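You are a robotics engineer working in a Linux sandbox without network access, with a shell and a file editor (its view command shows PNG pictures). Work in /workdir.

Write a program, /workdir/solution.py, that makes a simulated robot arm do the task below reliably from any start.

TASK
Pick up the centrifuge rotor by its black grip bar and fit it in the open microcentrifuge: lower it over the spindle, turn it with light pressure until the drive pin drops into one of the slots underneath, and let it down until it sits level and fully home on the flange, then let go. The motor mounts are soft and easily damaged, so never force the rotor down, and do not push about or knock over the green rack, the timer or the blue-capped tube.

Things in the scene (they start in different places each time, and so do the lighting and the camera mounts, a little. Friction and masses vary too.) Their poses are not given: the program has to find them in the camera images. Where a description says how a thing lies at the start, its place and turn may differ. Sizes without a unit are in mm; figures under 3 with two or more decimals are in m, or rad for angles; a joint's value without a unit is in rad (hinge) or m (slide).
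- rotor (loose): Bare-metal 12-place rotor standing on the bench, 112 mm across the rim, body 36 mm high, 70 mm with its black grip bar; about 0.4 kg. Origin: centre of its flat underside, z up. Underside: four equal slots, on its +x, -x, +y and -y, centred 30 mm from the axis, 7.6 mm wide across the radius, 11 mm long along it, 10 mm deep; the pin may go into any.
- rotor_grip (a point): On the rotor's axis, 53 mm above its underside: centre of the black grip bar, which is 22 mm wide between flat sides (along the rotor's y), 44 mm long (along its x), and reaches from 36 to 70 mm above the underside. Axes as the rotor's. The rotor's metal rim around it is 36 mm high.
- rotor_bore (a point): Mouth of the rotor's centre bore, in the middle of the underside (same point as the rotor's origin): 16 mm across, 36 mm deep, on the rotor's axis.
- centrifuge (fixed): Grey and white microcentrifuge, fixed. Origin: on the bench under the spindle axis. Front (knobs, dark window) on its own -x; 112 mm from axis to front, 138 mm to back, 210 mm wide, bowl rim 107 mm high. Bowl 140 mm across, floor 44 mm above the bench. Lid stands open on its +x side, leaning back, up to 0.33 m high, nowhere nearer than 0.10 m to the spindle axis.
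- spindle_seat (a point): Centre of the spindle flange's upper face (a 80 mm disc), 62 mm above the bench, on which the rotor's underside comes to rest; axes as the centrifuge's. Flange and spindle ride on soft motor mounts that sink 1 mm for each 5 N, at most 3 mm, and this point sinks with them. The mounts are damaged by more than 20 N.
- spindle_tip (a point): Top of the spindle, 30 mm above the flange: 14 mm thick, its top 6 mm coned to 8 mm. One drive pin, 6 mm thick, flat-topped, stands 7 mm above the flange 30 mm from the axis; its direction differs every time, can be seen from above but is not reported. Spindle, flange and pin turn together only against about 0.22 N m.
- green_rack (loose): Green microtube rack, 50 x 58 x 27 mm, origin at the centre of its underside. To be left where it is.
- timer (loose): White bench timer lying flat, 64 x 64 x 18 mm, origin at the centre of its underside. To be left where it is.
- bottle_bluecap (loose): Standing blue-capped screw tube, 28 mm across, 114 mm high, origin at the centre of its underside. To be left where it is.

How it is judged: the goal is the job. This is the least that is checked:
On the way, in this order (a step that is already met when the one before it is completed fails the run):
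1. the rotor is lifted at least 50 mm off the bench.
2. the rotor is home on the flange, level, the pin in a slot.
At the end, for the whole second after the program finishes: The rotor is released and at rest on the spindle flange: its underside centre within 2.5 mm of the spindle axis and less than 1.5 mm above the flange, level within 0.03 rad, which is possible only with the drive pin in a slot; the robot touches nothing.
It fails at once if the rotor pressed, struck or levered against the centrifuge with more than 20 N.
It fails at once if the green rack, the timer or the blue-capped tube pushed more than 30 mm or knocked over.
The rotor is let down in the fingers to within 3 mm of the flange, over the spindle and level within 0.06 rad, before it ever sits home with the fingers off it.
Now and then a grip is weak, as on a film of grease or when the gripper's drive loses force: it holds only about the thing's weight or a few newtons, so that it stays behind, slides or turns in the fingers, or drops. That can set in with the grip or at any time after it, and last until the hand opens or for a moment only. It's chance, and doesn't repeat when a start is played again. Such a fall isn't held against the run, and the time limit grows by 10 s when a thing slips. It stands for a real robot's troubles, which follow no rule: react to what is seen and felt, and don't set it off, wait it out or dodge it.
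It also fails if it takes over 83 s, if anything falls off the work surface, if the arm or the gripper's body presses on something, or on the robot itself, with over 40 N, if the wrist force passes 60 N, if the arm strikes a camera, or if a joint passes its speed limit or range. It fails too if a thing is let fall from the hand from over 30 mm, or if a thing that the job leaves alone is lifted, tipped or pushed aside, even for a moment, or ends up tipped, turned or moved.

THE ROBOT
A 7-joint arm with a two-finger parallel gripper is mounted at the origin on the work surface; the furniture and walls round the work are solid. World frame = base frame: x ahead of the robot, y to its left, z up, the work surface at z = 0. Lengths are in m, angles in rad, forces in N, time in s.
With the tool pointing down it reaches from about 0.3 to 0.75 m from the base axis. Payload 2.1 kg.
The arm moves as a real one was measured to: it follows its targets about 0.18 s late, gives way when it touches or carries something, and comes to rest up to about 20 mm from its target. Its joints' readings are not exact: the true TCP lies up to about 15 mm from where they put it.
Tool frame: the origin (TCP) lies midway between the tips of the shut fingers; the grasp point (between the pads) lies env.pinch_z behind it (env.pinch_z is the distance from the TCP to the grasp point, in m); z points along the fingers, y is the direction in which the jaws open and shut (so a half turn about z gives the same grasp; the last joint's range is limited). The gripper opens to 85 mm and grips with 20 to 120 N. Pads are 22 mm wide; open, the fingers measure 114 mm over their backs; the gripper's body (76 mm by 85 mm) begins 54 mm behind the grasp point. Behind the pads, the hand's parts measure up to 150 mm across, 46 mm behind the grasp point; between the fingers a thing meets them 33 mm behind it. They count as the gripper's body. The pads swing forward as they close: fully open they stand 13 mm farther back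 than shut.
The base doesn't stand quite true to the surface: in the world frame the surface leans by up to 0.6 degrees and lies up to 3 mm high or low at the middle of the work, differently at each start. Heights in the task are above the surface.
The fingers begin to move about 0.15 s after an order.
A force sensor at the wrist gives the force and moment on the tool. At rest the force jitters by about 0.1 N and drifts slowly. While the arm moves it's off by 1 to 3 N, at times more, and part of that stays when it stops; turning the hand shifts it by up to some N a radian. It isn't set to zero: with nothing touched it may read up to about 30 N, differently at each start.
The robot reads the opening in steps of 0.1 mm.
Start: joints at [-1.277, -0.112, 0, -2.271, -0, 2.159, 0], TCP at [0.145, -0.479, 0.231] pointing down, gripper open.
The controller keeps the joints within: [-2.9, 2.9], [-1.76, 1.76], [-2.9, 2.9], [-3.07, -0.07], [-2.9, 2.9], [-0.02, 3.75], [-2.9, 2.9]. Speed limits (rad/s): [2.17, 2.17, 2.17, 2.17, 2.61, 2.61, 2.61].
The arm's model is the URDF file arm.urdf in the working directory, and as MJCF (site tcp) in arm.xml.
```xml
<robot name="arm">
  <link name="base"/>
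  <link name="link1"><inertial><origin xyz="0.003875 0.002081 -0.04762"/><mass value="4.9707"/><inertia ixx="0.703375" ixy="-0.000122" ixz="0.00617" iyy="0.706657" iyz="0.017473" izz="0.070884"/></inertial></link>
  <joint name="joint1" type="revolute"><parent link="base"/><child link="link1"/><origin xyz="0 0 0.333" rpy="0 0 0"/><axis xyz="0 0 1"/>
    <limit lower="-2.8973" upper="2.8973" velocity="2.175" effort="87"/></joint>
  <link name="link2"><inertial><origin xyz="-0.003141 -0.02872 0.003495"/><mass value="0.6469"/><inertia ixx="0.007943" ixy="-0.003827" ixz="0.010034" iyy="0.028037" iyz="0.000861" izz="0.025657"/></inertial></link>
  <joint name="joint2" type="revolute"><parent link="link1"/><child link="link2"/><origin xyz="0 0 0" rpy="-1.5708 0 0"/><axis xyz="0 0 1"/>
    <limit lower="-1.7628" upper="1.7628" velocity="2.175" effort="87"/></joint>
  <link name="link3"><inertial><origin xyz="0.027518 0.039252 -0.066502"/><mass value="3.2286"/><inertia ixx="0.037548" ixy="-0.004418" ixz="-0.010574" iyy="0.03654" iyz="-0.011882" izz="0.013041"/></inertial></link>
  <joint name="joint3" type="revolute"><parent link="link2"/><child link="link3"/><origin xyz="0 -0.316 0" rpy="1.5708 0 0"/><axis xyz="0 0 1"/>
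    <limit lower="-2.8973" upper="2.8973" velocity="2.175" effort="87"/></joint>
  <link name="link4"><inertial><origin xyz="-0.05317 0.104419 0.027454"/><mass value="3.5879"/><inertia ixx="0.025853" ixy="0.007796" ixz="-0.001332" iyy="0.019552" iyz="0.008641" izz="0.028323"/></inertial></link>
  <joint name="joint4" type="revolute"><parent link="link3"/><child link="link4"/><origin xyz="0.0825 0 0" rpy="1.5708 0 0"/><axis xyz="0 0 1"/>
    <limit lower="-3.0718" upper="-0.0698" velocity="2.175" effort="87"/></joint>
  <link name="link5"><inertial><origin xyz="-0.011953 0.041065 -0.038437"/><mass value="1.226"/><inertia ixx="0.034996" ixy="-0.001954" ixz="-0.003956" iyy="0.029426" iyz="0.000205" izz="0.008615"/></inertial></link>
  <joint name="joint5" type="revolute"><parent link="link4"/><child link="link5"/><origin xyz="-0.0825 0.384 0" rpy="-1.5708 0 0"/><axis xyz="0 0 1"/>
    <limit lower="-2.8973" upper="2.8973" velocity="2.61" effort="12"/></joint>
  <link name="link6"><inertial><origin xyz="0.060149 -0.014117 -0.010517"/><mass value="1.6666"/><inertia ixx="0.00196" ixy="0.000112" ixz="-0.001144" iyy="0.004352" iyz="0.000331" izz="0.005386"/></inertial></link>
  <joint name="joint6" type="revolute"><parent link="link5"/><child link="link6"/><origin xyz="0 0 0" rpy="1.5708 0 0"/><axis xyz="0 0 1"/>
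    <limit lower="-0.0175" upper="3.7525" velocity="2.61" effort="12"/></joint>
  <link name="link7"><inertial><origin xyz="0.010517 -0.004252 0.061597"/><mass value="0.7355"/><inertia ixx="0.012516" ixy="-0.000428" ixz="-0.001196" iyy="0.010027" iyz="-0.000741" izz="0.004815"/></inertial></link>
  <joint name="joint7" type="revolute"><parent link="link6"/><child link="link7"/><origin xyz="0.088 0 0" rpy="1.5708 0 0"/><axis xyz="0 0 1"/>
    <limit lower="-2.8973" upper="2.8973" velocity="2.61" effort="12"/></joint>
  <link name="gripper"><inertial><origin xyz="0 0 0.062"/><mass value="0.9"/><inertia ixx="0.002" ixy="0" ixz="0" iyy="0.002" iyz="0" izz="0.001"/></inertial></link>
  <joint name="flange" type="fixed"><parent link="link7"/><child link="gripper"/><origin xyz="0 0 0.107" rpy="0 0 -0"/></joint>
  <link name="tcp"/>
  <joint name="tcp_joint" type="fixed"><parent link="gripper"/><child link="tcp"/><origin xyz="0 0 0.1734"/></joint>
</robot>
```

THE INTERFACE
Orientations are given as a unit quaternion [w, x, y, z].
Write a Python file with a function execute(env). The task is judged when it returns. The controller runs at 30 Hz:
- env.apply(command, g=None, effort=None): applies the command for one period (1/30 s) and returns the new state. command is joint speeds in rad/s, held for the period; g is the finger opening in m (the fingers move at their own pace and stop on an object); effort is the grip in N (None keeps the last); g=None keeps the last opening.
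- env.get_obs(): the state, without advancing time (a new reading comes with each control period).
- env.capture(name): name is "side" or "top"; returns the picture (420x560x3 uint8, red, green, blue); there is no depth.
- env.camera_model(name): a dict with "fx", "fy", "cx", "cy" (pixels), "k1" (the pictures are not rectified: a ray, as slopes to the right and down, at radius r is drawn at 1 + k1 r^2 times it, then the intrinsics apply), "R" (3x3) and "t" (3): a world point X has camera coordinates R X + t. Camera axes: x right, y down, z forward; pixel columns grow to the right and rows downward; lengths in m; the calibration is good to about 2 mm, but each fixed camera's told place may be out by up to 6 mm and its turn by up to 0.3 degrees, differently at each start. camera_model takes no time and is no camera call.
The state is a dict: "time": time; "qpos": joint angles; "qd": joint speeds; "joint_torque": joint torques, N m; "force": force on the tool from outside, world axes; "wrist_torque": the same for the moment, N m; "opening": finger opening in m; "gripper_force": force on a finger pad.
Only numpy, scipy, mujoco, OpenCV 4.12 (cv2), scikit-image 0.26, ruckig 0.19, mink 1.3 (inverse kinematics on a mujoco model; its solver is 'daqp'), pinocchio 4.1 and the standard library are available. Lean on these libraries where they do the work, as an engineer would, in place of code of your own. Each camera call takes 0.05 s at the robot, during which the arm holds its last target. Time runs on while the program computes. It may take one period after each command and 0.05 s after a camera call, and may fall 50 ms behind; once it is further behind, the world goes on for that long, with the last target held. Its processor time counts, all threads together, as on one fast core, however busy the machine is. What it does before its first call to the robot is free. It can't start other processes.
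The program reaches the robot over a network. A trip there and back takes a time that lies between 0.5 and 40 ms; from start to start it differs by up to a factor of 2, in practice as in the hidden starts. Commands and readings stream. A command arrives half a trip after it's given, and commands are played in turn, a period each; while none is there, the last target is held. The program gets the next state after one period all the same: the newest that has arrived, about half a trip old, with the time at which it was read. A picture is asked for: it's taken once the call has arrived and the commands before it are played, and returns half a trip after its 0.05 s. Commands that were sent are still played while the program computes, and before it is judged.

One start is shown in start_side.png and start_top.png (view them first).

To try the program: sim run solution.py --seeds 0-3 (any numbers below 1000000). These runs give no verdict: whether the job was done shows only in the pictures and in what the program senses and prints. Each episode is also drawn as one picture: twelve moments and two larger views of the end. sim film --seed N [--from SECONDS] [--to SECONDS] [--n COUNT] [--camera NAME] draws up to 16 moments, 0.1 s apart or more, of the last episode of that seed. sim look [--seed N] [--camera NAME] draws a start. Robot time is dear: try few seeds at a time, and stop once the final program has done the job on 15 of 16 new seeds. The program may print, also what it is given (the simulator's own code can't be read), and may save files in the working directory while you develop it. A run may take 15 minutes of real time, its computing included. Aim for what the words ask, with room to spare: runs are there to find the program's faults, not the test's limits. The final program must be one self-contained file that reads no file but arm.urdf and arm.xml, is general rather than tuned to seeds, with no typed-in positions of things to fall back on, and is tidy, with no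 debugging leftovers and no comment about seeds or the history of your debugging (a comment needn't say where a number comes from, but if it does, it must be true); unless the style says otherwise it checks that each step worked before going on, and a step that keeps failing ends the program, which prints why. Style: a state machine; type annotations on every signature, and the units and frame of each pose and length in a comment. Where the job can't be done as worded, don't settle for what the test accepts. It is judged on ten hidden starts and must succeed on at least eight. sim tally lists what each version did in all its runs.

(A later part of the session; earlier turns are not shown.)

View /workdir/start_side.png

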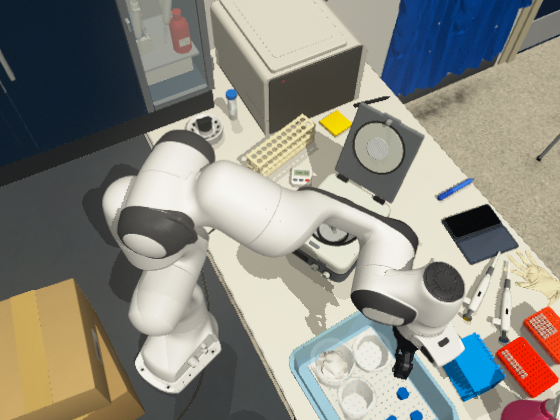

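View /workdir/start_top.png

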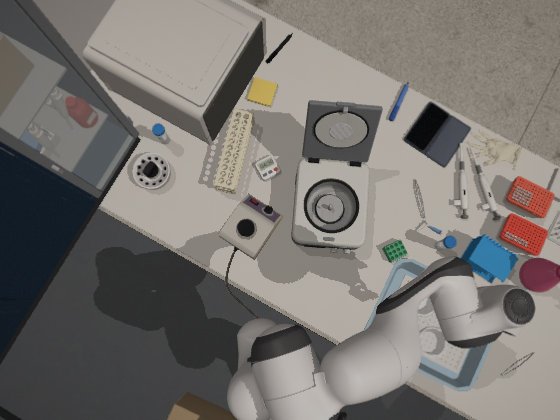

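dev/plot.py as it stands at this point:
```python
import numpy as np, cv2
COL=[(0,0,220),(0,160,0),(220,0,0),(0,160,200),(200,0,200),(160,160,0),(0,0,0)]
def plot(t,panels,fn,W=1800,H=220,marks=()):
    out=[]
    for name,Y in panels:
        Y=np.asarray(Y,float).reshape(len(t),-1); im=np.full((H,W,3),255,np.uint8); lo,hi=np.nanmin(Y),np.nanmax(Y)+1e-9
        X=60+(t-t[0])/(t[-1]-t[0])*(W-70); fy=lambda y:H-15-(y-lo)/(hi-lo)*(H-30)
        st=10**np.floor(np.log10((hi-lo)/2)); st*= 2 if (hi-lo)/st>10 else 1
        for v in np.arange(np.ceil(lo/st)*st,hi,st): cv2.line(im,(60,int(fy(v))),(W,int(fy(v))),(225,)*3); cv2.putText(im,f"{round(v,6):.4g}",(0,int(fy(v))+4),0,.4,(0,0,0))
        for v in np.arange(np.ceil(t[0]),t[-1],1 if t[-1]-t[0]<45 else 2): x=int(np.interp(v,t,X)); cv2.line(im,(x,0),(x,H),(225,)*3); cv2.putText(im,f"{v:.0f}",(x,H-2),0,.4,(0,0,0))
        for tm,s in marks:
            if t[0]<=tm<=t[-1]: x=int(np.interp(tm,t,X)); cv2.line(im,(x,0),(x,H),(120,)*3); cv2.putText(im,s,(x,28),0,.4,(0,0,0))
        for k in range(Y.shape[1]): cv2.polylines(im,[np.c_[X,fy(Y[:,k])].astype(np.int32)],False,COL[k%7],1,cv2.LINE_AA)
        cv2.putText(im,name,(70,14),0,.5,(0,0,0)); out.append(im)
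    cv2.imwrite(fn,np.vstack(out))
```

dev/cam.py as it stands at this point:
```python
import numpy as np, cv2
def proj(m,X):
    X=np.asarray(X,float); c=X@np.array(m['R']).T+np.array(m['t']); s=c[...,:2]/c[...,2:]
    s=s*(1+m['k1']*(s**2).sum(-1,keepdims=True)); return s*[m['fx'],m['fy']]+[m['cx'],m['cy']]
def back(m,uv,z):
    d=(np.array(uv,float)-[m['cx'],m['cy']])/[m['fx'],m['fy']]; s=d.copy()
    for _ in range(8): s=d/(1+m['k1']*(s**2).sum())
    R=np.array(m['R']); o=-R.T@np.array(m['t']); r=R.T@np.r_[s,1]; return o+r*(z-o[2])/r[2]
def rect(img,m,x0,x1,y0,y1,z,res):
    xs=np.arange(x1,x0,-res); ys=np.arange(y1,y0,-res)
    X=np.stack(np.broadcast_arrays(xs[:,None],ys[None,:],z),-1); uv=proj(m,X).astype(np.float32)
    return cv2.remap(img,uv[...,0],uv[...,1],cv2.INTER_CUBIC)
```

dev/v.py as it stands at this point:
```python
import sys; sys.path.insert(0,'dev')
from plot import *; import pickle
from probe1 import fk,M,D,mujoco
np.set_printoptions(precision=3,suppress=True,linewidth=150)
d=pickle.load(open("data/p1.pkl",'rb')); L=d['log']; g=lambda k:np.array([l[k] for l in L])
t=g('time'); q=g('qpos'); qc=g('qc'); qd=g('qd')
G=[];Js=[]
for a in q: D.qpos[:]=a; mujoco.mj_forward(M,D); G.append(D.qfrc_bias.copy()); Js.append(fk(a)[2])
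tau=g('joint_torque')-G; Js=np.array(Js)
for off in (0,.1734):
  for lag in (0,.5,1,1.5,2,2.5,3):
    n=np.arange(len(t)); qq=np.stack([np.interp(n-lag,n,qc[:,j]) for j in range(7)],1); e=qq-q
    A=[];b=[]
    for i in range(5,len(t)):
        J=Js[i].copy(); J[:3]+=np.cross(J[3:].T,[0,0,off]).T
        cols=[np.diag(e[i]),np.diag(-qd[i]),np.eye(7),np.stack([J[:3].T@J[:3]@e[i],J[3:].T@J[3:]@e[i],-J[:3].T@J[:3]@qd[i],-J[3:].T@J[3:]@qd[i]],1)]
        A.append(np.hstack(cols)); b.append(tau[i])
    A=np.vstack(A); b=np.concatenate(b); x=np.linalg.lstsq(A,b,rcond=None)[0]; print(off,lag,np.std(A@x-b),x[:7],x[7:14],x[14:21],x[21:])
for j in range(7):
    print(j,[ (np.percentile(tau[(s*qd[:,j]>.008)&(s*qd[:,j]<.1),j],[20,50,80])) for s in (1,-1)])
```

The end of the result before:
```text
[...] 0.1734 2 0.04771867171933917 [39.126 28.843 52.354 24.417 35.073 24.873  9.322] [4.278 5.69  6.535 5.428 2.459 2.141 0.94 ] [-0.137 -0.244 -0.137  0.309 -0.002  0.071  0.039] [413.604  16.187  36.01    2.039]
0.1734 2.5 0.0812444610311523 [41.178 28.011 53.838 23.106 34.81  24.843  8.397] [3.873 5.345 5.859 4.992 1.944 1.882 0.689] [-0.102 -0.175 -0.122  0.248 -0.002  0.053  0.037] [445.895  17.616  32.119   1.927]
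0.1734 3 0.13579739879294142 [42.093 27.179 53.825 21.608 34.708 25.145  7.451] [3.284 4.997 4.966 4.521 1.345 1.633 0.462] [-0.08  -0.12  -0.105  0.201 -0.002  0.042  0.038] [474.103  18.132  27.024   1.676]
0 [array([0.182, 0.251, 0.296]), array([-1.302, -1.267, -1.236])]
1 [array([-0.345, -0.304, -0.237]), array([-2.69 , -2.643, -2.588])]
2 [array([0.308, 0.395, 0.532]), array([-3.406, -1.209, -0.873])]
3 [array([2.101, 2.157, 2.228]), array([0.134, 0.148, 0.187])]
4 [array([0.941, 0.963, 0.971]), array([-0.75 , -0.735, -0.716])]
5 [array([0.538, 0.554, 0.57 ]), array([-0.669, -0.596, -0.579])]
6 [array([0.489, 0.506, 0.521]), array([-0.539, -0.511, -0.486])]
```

```bash
cd /workdir; cat > dev/arm_part.py <<'E'
from __future__ import annotations
from collections import deque
from typing import Any, Callable
import mink, mujoco, numpy as np, ruckig
from scipy.spatial.transform import Rotation
Array = np.ndarray
DT = 1 / 30
JOINT_STIFFNESS = np.array([40.0, 30, 50, 25, 35, 25, 10])
JOINT_DAMPING = np.array([4.0, 6, 5, 5, 3, 2, 1])
FLANGE_STIFFNESS = np.array([400.0, 400, 400, 15, 15, 15])
FLANGE_DAMPING = np.array([37.0, 37, 37, 2, 2, 2])
FRICTION = np.array([0.76, 1.17, 0.55, 1.0, 0.85, 0.57, 0.51])
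TORQUE_OFFSET = np.array([-0.5, -1.47, -0.15, 1.15, 0.1, 0.0, 0.0])
P=dict(share=.8,eps=.0015,ki=2.5,v0=.02)
def tool_rotation(pose):
    return (Rotation.from_rotvec([pose[3], pose[4], 0]) * Rotation.from_euler("xz", [np.pi, pose[5]])).as_matrix()
class Arm:
    def __init__(self):
        self.model = mujoco.MjModel.from_xml_path("arm.xml")
        self.data = mujoco.MjData(self.model)
        self.config = mink.Configuration(self.model)
        self.tool_task = mink.FrameTask("tcp", "site", position_cost=1.0, orientation_cost=0.5)
        self.elbow_task = mink.PostureTask(self.model, cost=0.1 * np.eye(7)[2])
        self.elbow_task.set_target(np.zeros(7))
    def start(self, env):
        self.env=env; self.obs=env.get_obs(); q=self.obs["qpos"]
        self.target=q.copy(); self.config.update(q); self.past=deque([q.copy()]*3,maxlen=3)
        self.integral=np.zeros(7); self.load=0.0; self.ref=self.measure()
    def measure(self):
        q=self.data.qpos[:]=self.obs["qpos"]; mujoco.mj_kinematics(self.model,self.data)
        R=self.data.site_xmat[0].reshape(3,3); guess=q[0]+q[2]-q[6]
        yaw=guess+(np.arctan2(R[1,0],R[0,0])-guess+np.pi)%(2*np.pi)-np.pi
        return np.r_[self.data.site_xpos[0],R[1,2],-R[0,2],yaw]
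    def step(self, pose, g=None, effort=None, integrate=True):
        self.ref=pose.copy()
        self.tool_task.set_target(mink.SE3.from_rotation_and_translation(mink.SO3.from_matrix(tool_rotation(pose)),pose[:3]))
        for _ in range(2):
            self.config.integrate_inplace(mink.solve_ik(self.config,[self.tool_task,self.elbow_task],DT,"daqp",damping=1e-6),DT)
        q=self.config.q; speed=(q-self.past[-1])/DT
        error=self.past[1]-self.obs["qpos"]; self.past.append(q)
        J=np.zeros((6,7)); mujoco.mj_jacBody(self.model,self.config.data,J[:3],J[3:],self.model.nbody-1)
        K=np.diag(JOINT_STIFFNESS)+J.T@(FLANGE_STIFFNESS[:,None]*J)
        D=np.diag(JOINT_DAMPING)+J.T@(FLANGE_DAMPING[:,None]*J)
        if integrate:
            e=np.sign(error)*np.clip(np.abs(error)-1e-4,0,.003)
            self.integral=np.clip(self.integral+P['ki']*DT*np.diag(K)*e,-FRICTION,FRICTION)
        push=np.clip(error/P['eps']+speed/P['v0'],-1,1)
        torque=D@speed+TORQUE_OFFSET+P['share']*FRICTION*push+self.integral+J[2]*self.load
        command=np.clip((q+np.linalg.solve(K,torque)-self.target)/DT,-1.9,1.9)
        self.target+=command*DT
        self.obs=self.env.apply(command,g,effort); self.pose=self.measure()
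    def move(self, goal, speed=0.4, g=None):
        inp=ruckig.InputParameter(6); inp.current_position=self.ref; inp.target_position=goal
        inp.max_velocity=[speed]*3+[.6,.6,1.2]; inp.max_acceleration=[.7]*3+[2,2,3]; inp.max_jerk=[4]*3+[10,10,15]
        inp.synchronization=ruckig.Synchronization.Phase
        tr=ruckig.Trajectory(6); ruckig.Ruckig(6).calculate(inp,tr)
        for t in np.arange(DT,tr.duration+DT,DT): self.step(np.array(tr.at_time(min(t,tr.duration))[0]),g)
    def hold(self,T,**k):
        for _ in range(round(T/DT)): self.step(self.ref,**k)
E
cat > dev/fake.py <<'E'
import sys; sys.path.insert(0,'dev')
from arm_part import *; from plot import plot
class Fake:
    def __init__(s,fs=1,bs=1):
        s.m=mujoco.MjModel.from_xml_path("arm.xml"); s.m.opt.timestep=1/600; s.m.opt.gravity[:]=0; s.m.dof_frictionloss[:]=FRICTION*fs; s.m.opt.noslip_iterations=5; s.bs=bs
        s.m.dof_solimp[:]=[.999,.9999,.001,.5,2]; s.m.dof_solref[:]=[.004,1]
        s.d=mujoco.MjData(s.m); s.d.qpos[:]=[-1.277,-.112,0,-2.271,0,2.159,0]; s.tg=s.d.qpos.copy(); s.Q=deque([np.zeros(7)]*35); mujoco.mj_forward(s.m,s.d)
    def get_obs(s): return dict(qpos=s.d.qpos.copy(),time=s.d.time)
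    def apply(s,c,g,e):
        s.Q.extend([c]*20)
        for i in range(20):
            s.tg+=s.Q.popleft()/600; J=np.zeros((6,7)); mujoco.mj_jacBody(s.m,s.d,J[:3],J[3:],8)
            s.d.qfrc_applied[:]=(np.diag(JOINT_STIFFNESS)+J.T@(FLANGE_STIFFNESS[:,None]*J))@(s.tg-s.d.qpos)-(np.diag(JOINT_DAMPING)+J.T@(FLANGE_DAMPING[:,None]*J))@s.d.qvel-TORQUE_OFFSET*s.bs
            mujoco.mj_step(s.m,s.d)
        return s.get_obs()
def run(fs,bs):
    a=Arm(); a.start(Fake(fs,bs)); L=[]; st=a.step
    def step(*x,**k): st(*x,**k); L.append(np.r_[a.obs['time'],a.ref,a.pose])
    a.step=step
    a.move(np.array([.45,-.27,.2,0,0,0])); a.hold(1.5)
    for d in ([0,0,-.04],[.003,0,0],[0,.003,0],[0,0,.004],[-.002,-.002,0],[0,0,-.03]): a.move(a.ref+np.r_[d,0,0,0],.02); a.hold(1)
    return np.array(L)
pan=[]
import time
for fs,bs in((1,1),(1.3,.6),(.75,1.3)):
    L=run(fs,bs); e=L[2:,7:]-L[:-2,1:7]; pan+=[(f'{fs} pos',np.clip(e[:,:3]*1e3,-4,4)),('rot',np.clip(e[:,3:],-.02,.02))]
plot(L[2:,0],pan,'data/m.png')
E
python3 dev/fake.py
cat > dev/v.py <<'E'
import sys; sys.path.insert(0,'dev')
from cam import *; import pickle,glob
from scipy.optimize import minimize
from scipy.ndimage import map_coordinates as mc
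fs=sorted(glob.glob("data/p0_*")); R=[(157,199),(183,166),(162,189),(158,200)]; C=[(376,165),(369,164),(368,198),(373,203)]
def dark(im):
    g=im.mean(2).astype(np.float32); c=cv2.morphologyEx(g,cv2.MORPH_CLOSE,cv2.getStructuringElement(2,(7,7))); return cv2.GaussianBlur((c-g)/(c+5),(0,0),.8)
def ring(x,y,z,r,ph,n): a=ph+np.arange(n)*2*np.pi/n; return np.c_[x+r*np.cos(a),y+r*np.sin(a),np.full(n,z)]
out=[];o2=[]
for f,r,k in zip(fs,R,C):
    d=pickle.load(open(f,'rb')); m=d['top_m']; D=dark(d['top']); p=back(m,r,.036)
    sc=lambda X:-mc(D,proj(m,X)[:,::-1].T,order=1).mean()
    b=min((minimize(lambda v:sc(ring(v[0]/1e3,v[1]/1e3,.036,v[2]/1e3,v[3]/40,12)),[p[0]*1e3,p[1]*1e3,41,ph],method='Powell') for ph in (0,7,14)),key=lambda r:r.fun); print(b.x,b.fun,np.degrees(b.x[3]/40))
    x,y=b.x[:2]/1e3; im=rect(d['top'],m,x-.07,x+.07,y-.07,y+.07,.036,.0003)[:466,:466,::-1].copy(); im=cv2.convertScaleAbs(im,alpha=1.5); cv2.circle(im,(233,233),int(56/.3),(0,0,255),1); cv2.circle(im,(233,233),2,(0,0,255),1); out.append(im)
    p=back(m,k,.107); b=minimize(lambda v:sc(ring(v[0]/1e3,v[1]/1e3,.107,v[2]/1e3,0,90)),[p[0]*1e3,p[1]*1e3,75],method='Powell'); print('   ',b.x,b.fun)
    x,y=b.x[:2]/1e3; im=rect(d['top'],m,x-.07,x+.07,y-.07,y+.07,.062,.0003)[:466,:466,::-1].copy(); im=cv2.convertScaleAbs(im,alpha=1.5); cv2.circle(im,(233,233),int(40/.3),(0,0,255),1); cv2.circle(im,(233,233),2,(0,0,255),1); o2.append(im)
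cv2.imwrite("data/m2.png",np.vstack([np.hstack(out),np.hstack(o2)]))
E
python3 dev/v.py
```

View /workdir/data/m.png

View /workdir/data/m2.png

```text
[461.83519632 344.69852869  40.08833398   6.08704903] -0.6018744 8.719055472976391
    [ 536.11731628 -291.9150443    73.60564857] -0.56198364
[545.57524642 257.72944944  40.23442081   4.03146841] -0.6228387 5.774653127432898
    [ 525.73395028 -269.68474649   73.16422502] -0.54685026
[502.27198291 333.05204052  40.36831735   4.51977593] -0.605192 6.474102125382541
    [ 445.27309598 -265.97613642   73.38147018] -0.5847399
[473.62389413 350.40648989  40.62840203   1.67583332] -0.62152046 2.4004544089181734
    [ 453.9491603  -261.40772084   73.61850541] -0.5995072
```

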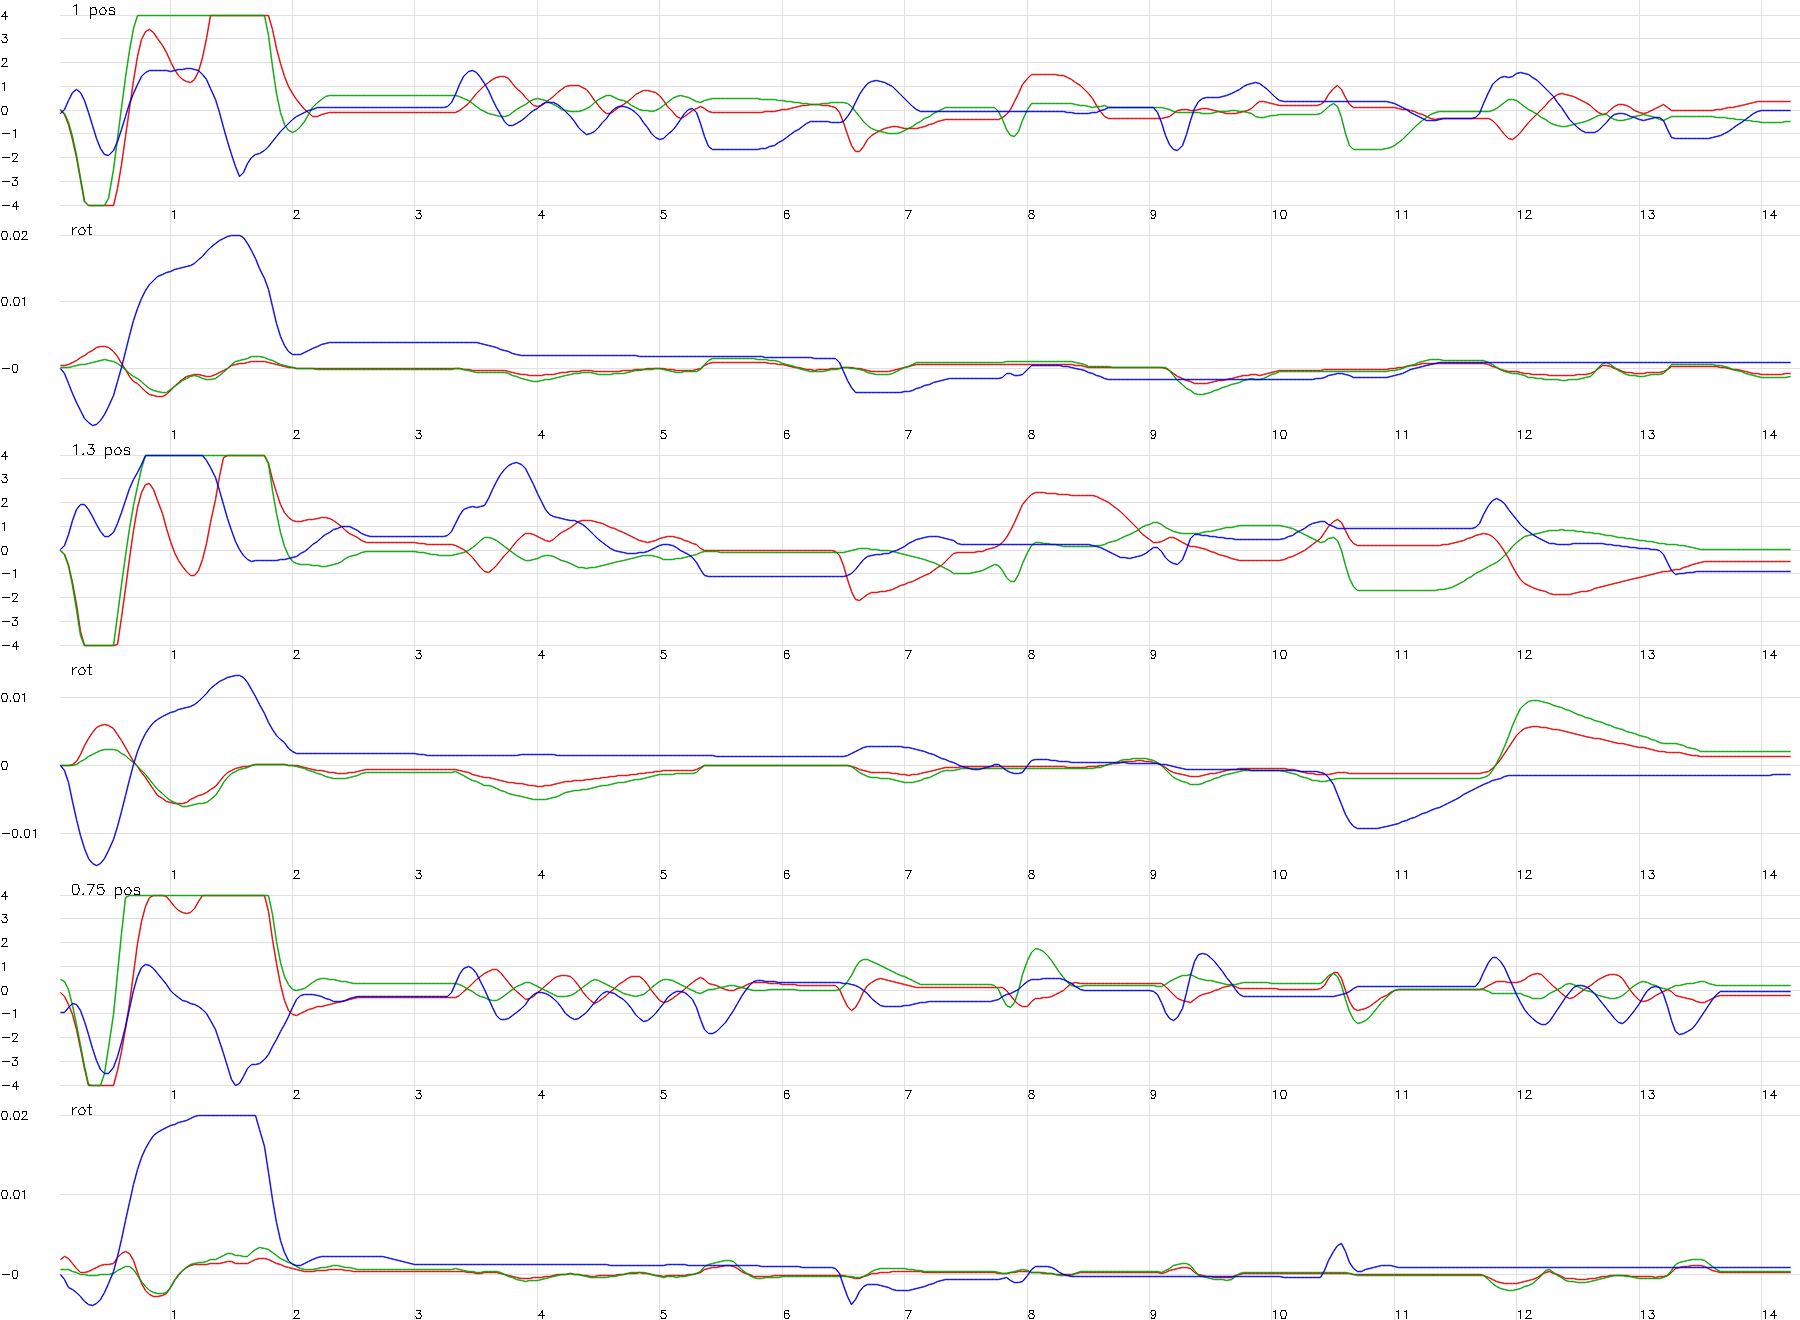

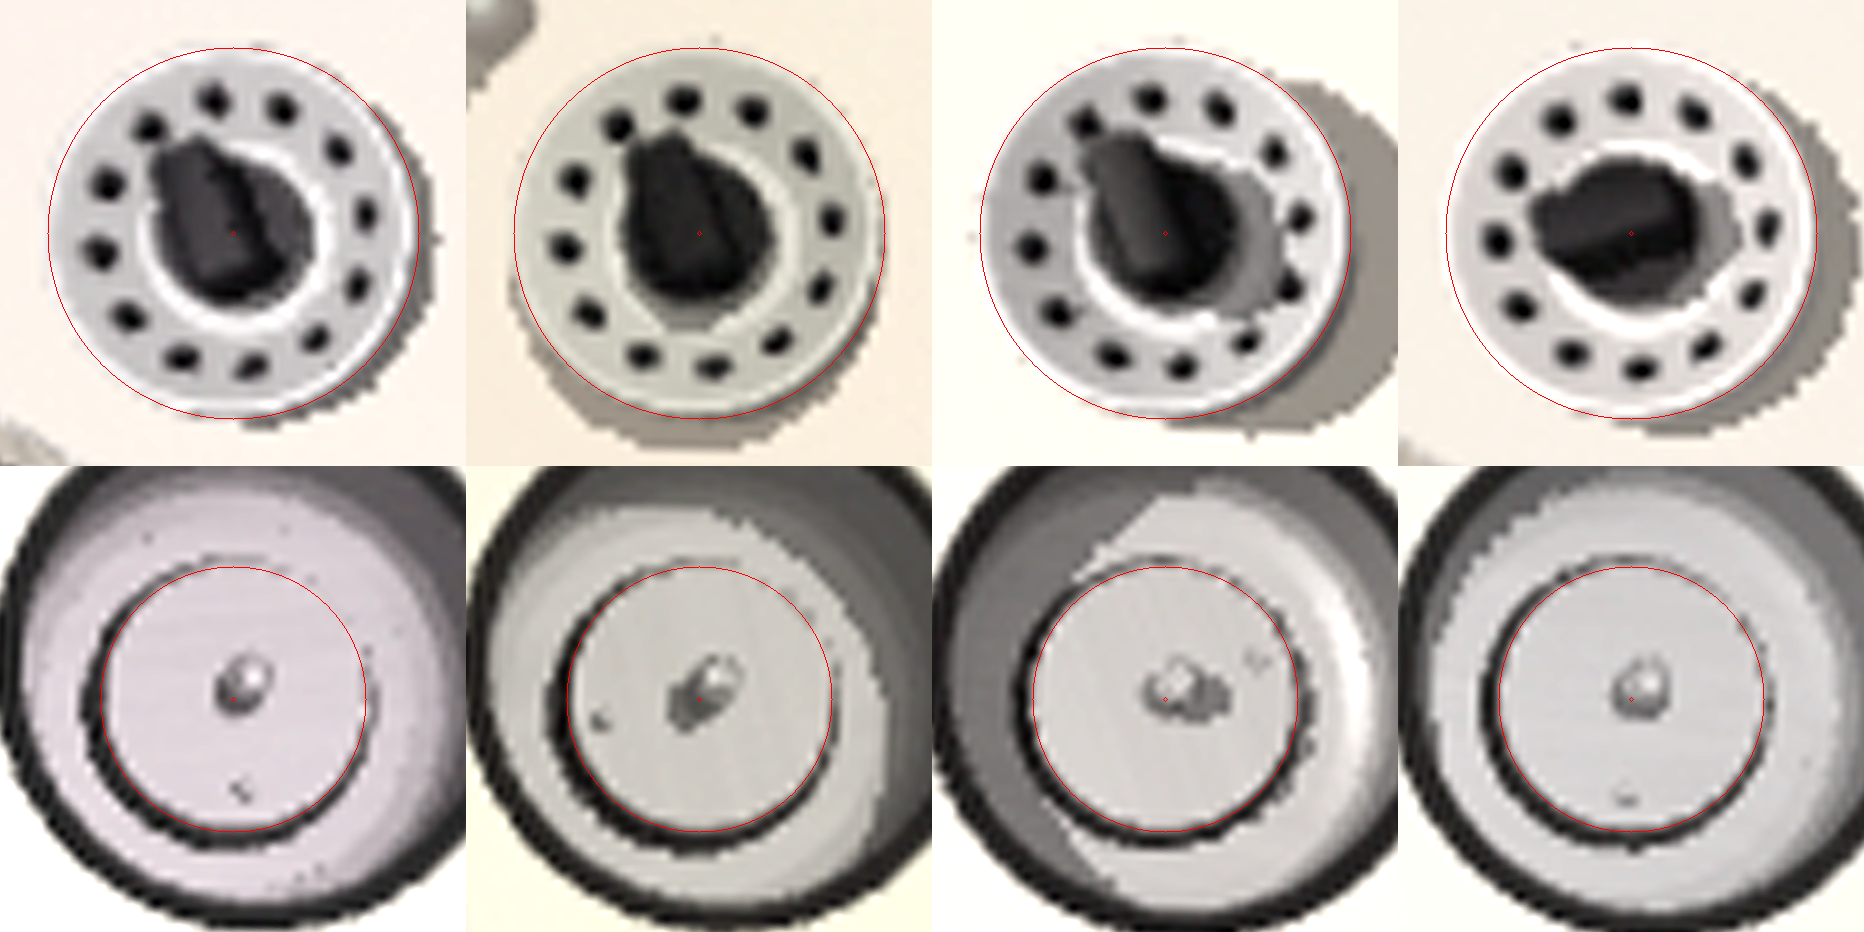

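```bash
cd /workdir; python3 - <<'E'
import re
s=open('dev/arm_part.py').read()
s=s.replace("q=self.config.q; speed=(q-self.past[-1])/DT","q=self.config.q; speed=(q-self.past[-1])/DT; accel=(speed-(self.past[-1]-self.past[-2])/DT)/DT\n        inertial=np.zeros(7); mujoco.mj_makeM(self.model,self.config.data); mujoco.mj_mulM(self.model,self.config.data,inertial,accel)")
s=s.replace("torque=D@speed+","torque=P['m']*inertial+D@speed+").replace("v0=.02)","v0=.02,m=1,lag=.5)").replace('error=self.past[1]-self.obs["qpos"]','error=self.past[1]*(1-P["lag"])+self.past[2]*P["lag"]-self.obs["qpos"]')
open('dev/arm_part.py','w').write(s)
s=open('dev/fake.py').read(); s=s[:s.index("pan=[]")]+'''
import itertools
from multiprocessing import Pool
def ev(v):
    P.update(dict(zip(('share','eps','ki','v0','m','lag'),v))); r=[]
    for fs,bs in((1,1),(1.25,.7),(.8,1.3)):
        L=run(fs,bs); e=L[2:,7:]-L[:-2,1:7]; r.append(np.sqrt((e[70:,:3]**2).sum(1).mean())*1e3+np.sqrt((e[70:,3:5]**2).sum(1).mean())*50)
    return np.mean(r),v,np.round(r,2)
if __name__=="__main__":
    for r in sorted(Pool(4).map(ev,list(itertools.product((.8,.95),(.0015,.003,.005),(1.5,3),(.01,.03),(0,.7),(0,.5)))),key=lambda r:r[0])[:25]: print(r)
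'''
open('dev/fake.py','w').write(s)
E
time OMP_NUM_THREADS=1 python3 dev/fake.py; python3 -c "import mujoco,mink;print(mujoco.__version__)"
```

```text
(np.float64(0.9489104903350526), (0.95, 0.0015, 3, 0.01, 0.7, 0), array([0.75, 1.2 , 0.9 ]))
(np.float64(0.9563763932248558), (0.95, 0.0015, 1.5, 0.01, 0.7, 0), array([0.83, 1.22, 0.82]))
(np.float64(1.0166778359340407), (0.95, 0.0015, 1.5, 0.03, 0.7, 0), array([0.91, 1.28, 0.86]))
(np.float64(1.0265209237211494), (0.95, 0.0015, 1.5, 0.01, 0.7, 0.5), array([0.86, 1.29, 0.93]))
(np.float64(1.0451353613354437), (0.95, 0.0015, 3, 0.01, 0.7, 0.5), array([0.81, 1.34, 0.98]))
(np.float64(1.0462737582062067), (0.95, 0.0015, 3, 0.03, 0.7, 0), array([1.07, 1.1 , 0.97]))
(np.float64(1.05182814055654), (0.95, 0.0015, 1.5, 0.01, 0, 0), array([0.84, 1.29, 1.03]))
(np.float64(1.0688690504604232), (0.95, 0.003, 1.5, 0.01, 0.7, 0), array([1.07, 1.1 , 1.04]))
(np.float64(1.0948525452128925), (0.95, 0.0015, 1.5, 0.01, 0, 0.5), array([0.89, 1.35, 1.04]))
(np.float64(1.1167878488013796), (0.95, 0.0015, 1.5, 0.03, 0.7, 0.5), array([1.  , 1.32, 1.02]))
(np.float64(1.1197777290757938), (0.8, 0.0015, 3, 0.01, 0.7, 0.5), array([1.17, 1.34, 0.85]))
(np.float64(1.1236986653372207), (0.95, 0.0015, 3, 0.01, 0, 0), array([0.98, 1.37, 1.02]))
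(np.float64(1.1459504461013383), (0.8, 0.0015, 3, 0.01, 0, 0), array([1.16, 1.38, 0.9 ]))
(np.float64(1.1494410751015929), (0.95, 0.0015, 3, 0.03, 0.7, 0.5), array([1.02, 1.38, 1.04]))
(np.float64(1.1583690859925753), (0.8, 0.0015, 3, 0.01, 0.7, 0), array([1.16, 1.48, 0.84]))
(np.float64(1.171688814713862), (0.95, 0.003, 1.5, 0.01, 0.7, 0.5), array([1.17, 1.22, 1.12]))
(np.float64(1.1776991142448097), (0.95, 0.0015, 3, 0.01, 0, 0.5), array([1.09, 1.28, 1.16]))
(np.float64(1.1785142920052818), (0.95, 0.003, 3, 0.01, 0.7, 0), array([1.15, 1.36, 1.03]))
(np.float64(1.1897689063028745), (0.8, 0.003, 3, 0.01, 0.7, 0), array([1.13, 1.42, 1.02]))
(np.float64(1.192112102720653), (0.95, 0.0015, 3, 0.03, 0, 0), array([1.1 , 1.46, 1.03]))
(np.float64(1.1953598310283093), (0.8, 0.0015, 1.5, 0.01, 0, 0), array([1.09, 1.68, 0.82]))
(np.float64(1.1954439154170895), (0.95, 0.005, 1.5, 0.01, 0.7, 0), array([0.87, 1.33, 1.39]))
(np.float64(1.2088342942761863), (0.95, 0.0015, 1.5, 0.03, 0, 0), array([1.08, 1.5 , 1.05]))
(np.float64(1.2105691423057883), (0.95, 0.003, 3, 0.03, 0.7, 0), array([1.14, 1.46, 1.03]))
(np.float64(1.2288098429486791), (0.8, 0.0015, 3, 0.03, 0.7, 0), array([1.31, 1.55, 0.83]))
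3.10.0

real	0m30.969s
user	1m59.370s
sys	0m0.488s
```

```bash
cd /workdir; sed -i 's/^P=dict.*/P=dict(share=.95,eps=.002,ki=2,v0=.01,m=.7,lag=0)/' dev/arm_part.py
cat > dev/vis_part.py <<'E'
import cv2
from scipy.ndimage import map_coordinates
from scipy.optimize import minimize
class Camera:
    def __init__(self, model):
        self.R=np.array(model["R"]); self.t=np.array(model["t"]); self.k1=model["k1"]
        self.focal=np.array([model["fx"],model["fy"]]); self.centre=np.array([model["cx"],model["cy"]]); self.origin=-self.R.T@self.t
    def project(self,X):
        c=X@self.R.T+self.t; s=c[...,:2]/c[...,2:]
        return s*(1+self.k1*(s**2).sum(-1,keepdims=True))*self.focal+self.centre
    def sample(self,image,X):
        return map_coordinates(image,np.moveaxis(self.project(X)[...,::-1],-1,0),order=1)
def darkness(grey):
    c=cv2.morphologyEx(grey,cv2.MORPH_CLOSE,cv2.getStructuringElement(cv2.MORPH_ELLIPSE,(7,7)))
    return cv2.GaussianBlur((c-grey)/(c+5),(0,0),.8)
def circle(r,z,n,phase=0.):
    a=phase+np.arange(n)*2*np.pi/n; return np.c_[r*np.cos(a),r*np.sin(a),np.full(n,z)]
def search(cam,dark,z,patterns):
    res=.002; xs=np.arange(.1,.85,res); ys=np.arange(-.65,.65,res)
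    plan=cam.sample(dark,np.stack(np.broadcast_arrays(xs[:,None],ys[None,:],z),-1)); best=[]
    for i,(on,off) in enumerate(patterns):
        k=np.zeros((101,101),np.float32)
        for pts,w in((on,1/len(on)),(off,-1/len(off))): np.add.at(k,tuple(np.round(pts[:,:2]/res).astype(int).T+50),w)
        _,v,_,(c,r)=cv2.minMaxLoc(cv2.filter2D(plan,-1,k)); best.append((v,i,np.array([xs[r],ys[c],0])))
    return max(best,key=lambda b:b[0])
def find_bowl(cam,grey):
    dark=darkness(grey); ring=circle(.0735,.107,90)
    v,_,p=search(cam,dark,.107,[(ring,circle(.088,0,90))])
    r=minimize(lambda d:-cam.sample(dark,ring+p+np.r_[d,0]*1e-3).mean(),[0,0],method='Powell'); return p+np.r_[r.x,0]*1e-3,v
def find_rotor(cam,grey):
    dark=darkness(grey); ph=np.arange(6)*np.pi/36
    v,i,p=search(cam,dark,.032,[(circle(.0403,0,12,a+np.pi/12),circle(.0403,0,12,a)) for a in ph])
    r=minimize(lambda d:-cam.sample(dark,circle(.0403,.032,12,ph[i]+np.pi/12+d[2]/40)+p+np.r_[d[:2],0]*1e-3).mean(),[0,0,0],method='Powell')
    p=p+np.r_[r.x[:2],0]*1e-3; yaws=ph[i]+r.x[2]/40+np.arange(6)*np.pi/6
    bar=np.array([[x,y,.068] for x in(-.019,-.014,.014,.019) for y in(-.007,0,.007)])
    sc=[cam.sample(grey,Rotation.from_euler('z',a).apply(bar)+p).mean() for a in yaws]
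    return p,yaws[np.argmin(sc)],v,np.round(sc)
E
cat > dev/rec.py <<'E'

import pickle, time as _time
class Rec:
    def __init__(s,env): s.e=env; s.log=[]; s.pics=[]; s.pinch_z=env.pinch_z; s.marks=[]; s.arm=None
    def get_obs(s): return s.e.get_obs()
    def camera_model(s,n): return s.e.camera_model(n)
    def apply(s,c,g=None,effort=None):
        o=s.e.apply(c,g,effort); s.log.append(dict(o,cmd=np.array(c),ref=s.arm.ref.copy() if s.arm is not None else np.zeros(6))); return o
    def capture(s,n):
        im=s.e.capture(n); s.pics.append(dict(cam=n,im=im,obs=s.e.get_obs(),tag=s.marks[-1][1] if s.marks else '')); return im
    def mark(s,t): s.marks.append((s.e.get_obs()['time'],t))
    def save(s,pre,**k):
        m=s.e.camera_model('top'); key=int(abs(m['t'][0])*1e6)%100000
        pickle.dump(dict(log=s.log,pics=s.pics,marks=s.marks,top_m=m,side_m=s.e.camera_model('side'),**k),open(f"data/{pre}_{key}.pkl","wb")); print("saved",f"data/{pre}_{key}.pkl")
E
cat > dev/v.py <<'E'
exec(open('dev/arm_part.py').read()+open('dev/vis_part.py').read())
import pickle,glob,time
for f in sorted(glob.glob("data/p0_*")):
    d=pickle.load(open(f,'rb')); g=d['top'].mean(2).astype(np.float32); c=Camera(d['top_m']); t=time.time(); print(find_bowl(c,g),find_rotor(c,g),time.time()-t)
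E
python3 dev/v.py
cat > dev/e2.py <<'E'
def execute(env):
    np.set_printoptions(precision=4,suppress=True)
    a=Arm(); env=Rec(env); env.arm=a; a.start(env); top=Camera(env.camera_model('top'))
    def snap(t): env.mark(t); env.capture('top'); env.capture('side')
    def mean(T=.4):
        w=[]
        for _ in range(int(T*30)): a.step(a.ref); w.append(np.r_[a.obs['force'],a.obs['wrist_torque']])
        return np.mean(w,0)
    g=env.capture('top').mean(2).astype(np.float32); env.capture('side')
    b,_=find_bowl(top,g); p,yaw,_,_=find_rotor(top,g); az=np.arctan2(p[1],p[0])
    yaw=az-((az-yaw+.6)%np.pi-.6); print(b,p,yaw)
    a.move(np.array([.38,-.15,.25,0,0,-.6]),g=.07); a.hold(.3); snap('mid')
    a.move(np.r_[p[:2],.15,0,0,yaw]); a.hold(.4); snap('hover')
    a.move(np.r_[p[:2],.10,0,0,yaw],.1); w0=mean()
    def down(v,lim,zmin):
        while a.ref[2]>zmin:
            a.step(a.ref-[0,0,v*DT,0,0,0])
            if a.obs['force'][2]-w0[2]>lim: break
        print('touch',a.pose,np.r_[a.obs['force'],a.obs['wrist_torque']]-w0)
    down(.025,2.5,.0); z=a.pose[2]; a.ref[2]=z+.012; a.hold(.6); snap('pre'); w0=mean()
    env.mark('close'); a.hold(1.2,g=0.,effort=80); print('open',a.obs['opening'],a.obs['gripper_force'],mean()-w0); zg=a.pose[2]; a.load=4
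    a.move(a.ref+[0,0,.02,0,0,0],.1); a.hold(.3); print('lifted',mean()-w0)
    a.move(np.r_[p[:2],zg+.15,0,0,yaw]); a.move(np.r_[b[:2],zg+.135,0,0,-1.57]); a.hold(.5); snap('b-90')
    for y in(-.8,0.1):
        a.move(np.r_[b[:2],zg+.135,0,0,y]); a.hold(.4); snap(f'b{y}')
    w0=mean(); env.mark('down'); down(.012,2.5,zg+.07); print('height',a.pose[2]-zg); a.ref[2]=a.pose[2]-.001; print(mean(.6)-w0); snap('touch')
    env.save('e2',b=b,p=p,zg=zg)
E
cat dev/arm_part.py dev/vis_part.py dev/rec.py dev/e2.py > dev/probe2.py; sim run dev/probe2.py --seeds 0-2
```

```text
(array([ 0.53601549, -0.29186749,  0.        ]), 0.5465204119682312) (array([0.46265594, 0.34560389, 0.        ]), np.float64(0.41433177346874284), 0.49929335713386536, array([38., 51., 68., 76., 64., 50.], dtype=float32)) 0.14127635955810547
(array([ 0.5258707 , -0.26960556,  0.        ]), 0.5321718454360962) (array([0.54636596, 0.25839834, 0.        ]), np.float64(0.3601511212822705), 0.5192328095436096, array([24., 38., 54., 57., 48., 35.], dtype=float32)) 0.12313628196716309
(array([ 0.44528924, -0.26603624,  0.        ]), 0.5660790801048279) (array([0.50305506, 0.3338855 , 0.        ]), np.float64(0.37460944001188745), 0.486803263425827, array([35., 42., 54., 63., 62., 49.], dtype=float32)) 0.13501334190368652
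(array([ 0.4538371 , -0.26150357,  0.        ]), 0.5834749937057495) (array([0.47406002, 0.35107494, 0.        ]), np.float64(1.8801777438789098), 0.4955556392669678, array([72., 65., 48., 33., 46., 63.], dtype=float32)) 0.12703275680541992
seed 0: ran (27.02 s, 0.13 s of it while the program computed)
  peaks (forces smoothed over 0.04 s; joint_speed as a share of its limit): {'wrist_N': 12.96, 'joint_speed': 0.6}
  printed:
    [ 0.4538 -0.2615  0.    ] [0.4741 0.3511 0.    ] -1.2614149097108833
    touch [ 0.474   0.3509  0.0305  0.0003 -0.0006 -1.2626] [-1.4853 -1.2439  9.2913 -0.4938  1.022   0.0056]
    open 0.020976 79.02177929878235 [-0.4428  0.2648  4.9398  0.071  -0.1728  0.0114]
    lifted [-0.0741  0.2307 -3.3937  0.0227 -0.027   0.0022]
    touch [ 0.4544 -0.2619  0.1347 -0.0014 -0.0026  0.1009] [-0.508   0.5233  2.5683  0.0616  0.1233  0.0058]
    height 0.08729368008117996
    [ 0.0684  0.0047  1.8453 -0.017  -0.0178  0.0028]
    saved data/e2_7982.pkl
seed 1: ran (26.21 s, 0.14 s of it while the program computed)
  peaks (forces smoothed over 0.04 s; joint_speed as a share of its limit): {'wrist_N': 5.26, 'joint_speed': 0.57}
  printed:
    [ 0.5259 -0.2696  0.    ] [0.5464 0.2584 0.    ] 0.3601511212822705
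    touch [ 0.5465  0.2585  0.0323  0.0006 -0.0011  0.3604] [-2.2119 -1.1761  7.4548 -0.0895  0.5765  0.1003]
    open 0.020748000000000003 82.25569367408752 [ 0.6486 -0.5333  0.0697 -0.2496 -0.1611 -0.0053]
    lifted [ 0.0598 -0.154  -3.5697 -0.0166  0.0232 -0.0019]
    touch [ 0.5265 -0.2712  0.1372 -0.0025 -0.0037  0.0994] [-0.6697 -1.565   2.8482 -0.4488  0.1859  0.0082]
    height 0.09219905933808767
    [-0.0965 -1.2331  1.4081 -0.389   0.0535 -0.0038]
    saved data/e2_15287.pkl
seed 2: ran (28.16 s, 0.13 s of it while the program computed)
  peaks (forces smoothed over 0.04 s; joint_speed as a share of its limit): {'wrist_N': 6.75, 'joint_speed': 0.57}
  printed:
    [ 0.4453 -0.266   0.    ] [0.5031 0.3339 0.    ] 0.37460944001188745
    touch [ 0.503   0.3337  0.0293  0.0002 -0.0006  0.3738] [-0.604  -0.8365  3.376   0.1242  0.2008  0.0042]
    open 0.021888 12.123041686863871 [ 0.5107 -0.1296  2.8182  0.142  -0.0159 -0.0196]
    lifted [ 0.7598 -0.345  -0.3041 -0.0896 -0.1489  0.0063]
    touch [ 0.4477 -0.2675  0.1185 -0.0048 -0.0081  0.1008] [-0.1498 -0.0906 -0.0645  0.0034  0.0029 -0.0076]
    height 0.07476364138107425
    [-0.1516 -0.1036  0.0006  0.0091  0.0068 -0.0046]
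    saved data/e2_5436.pkl
seed 0 drawn, picture: /workdir/pics/film_8_0.png
seed 1 drawn, picture: /workdir/pics/film_8_1.png
seed 2 drawn, picture: /workdir/pics/film_8_2.png
3 run
```

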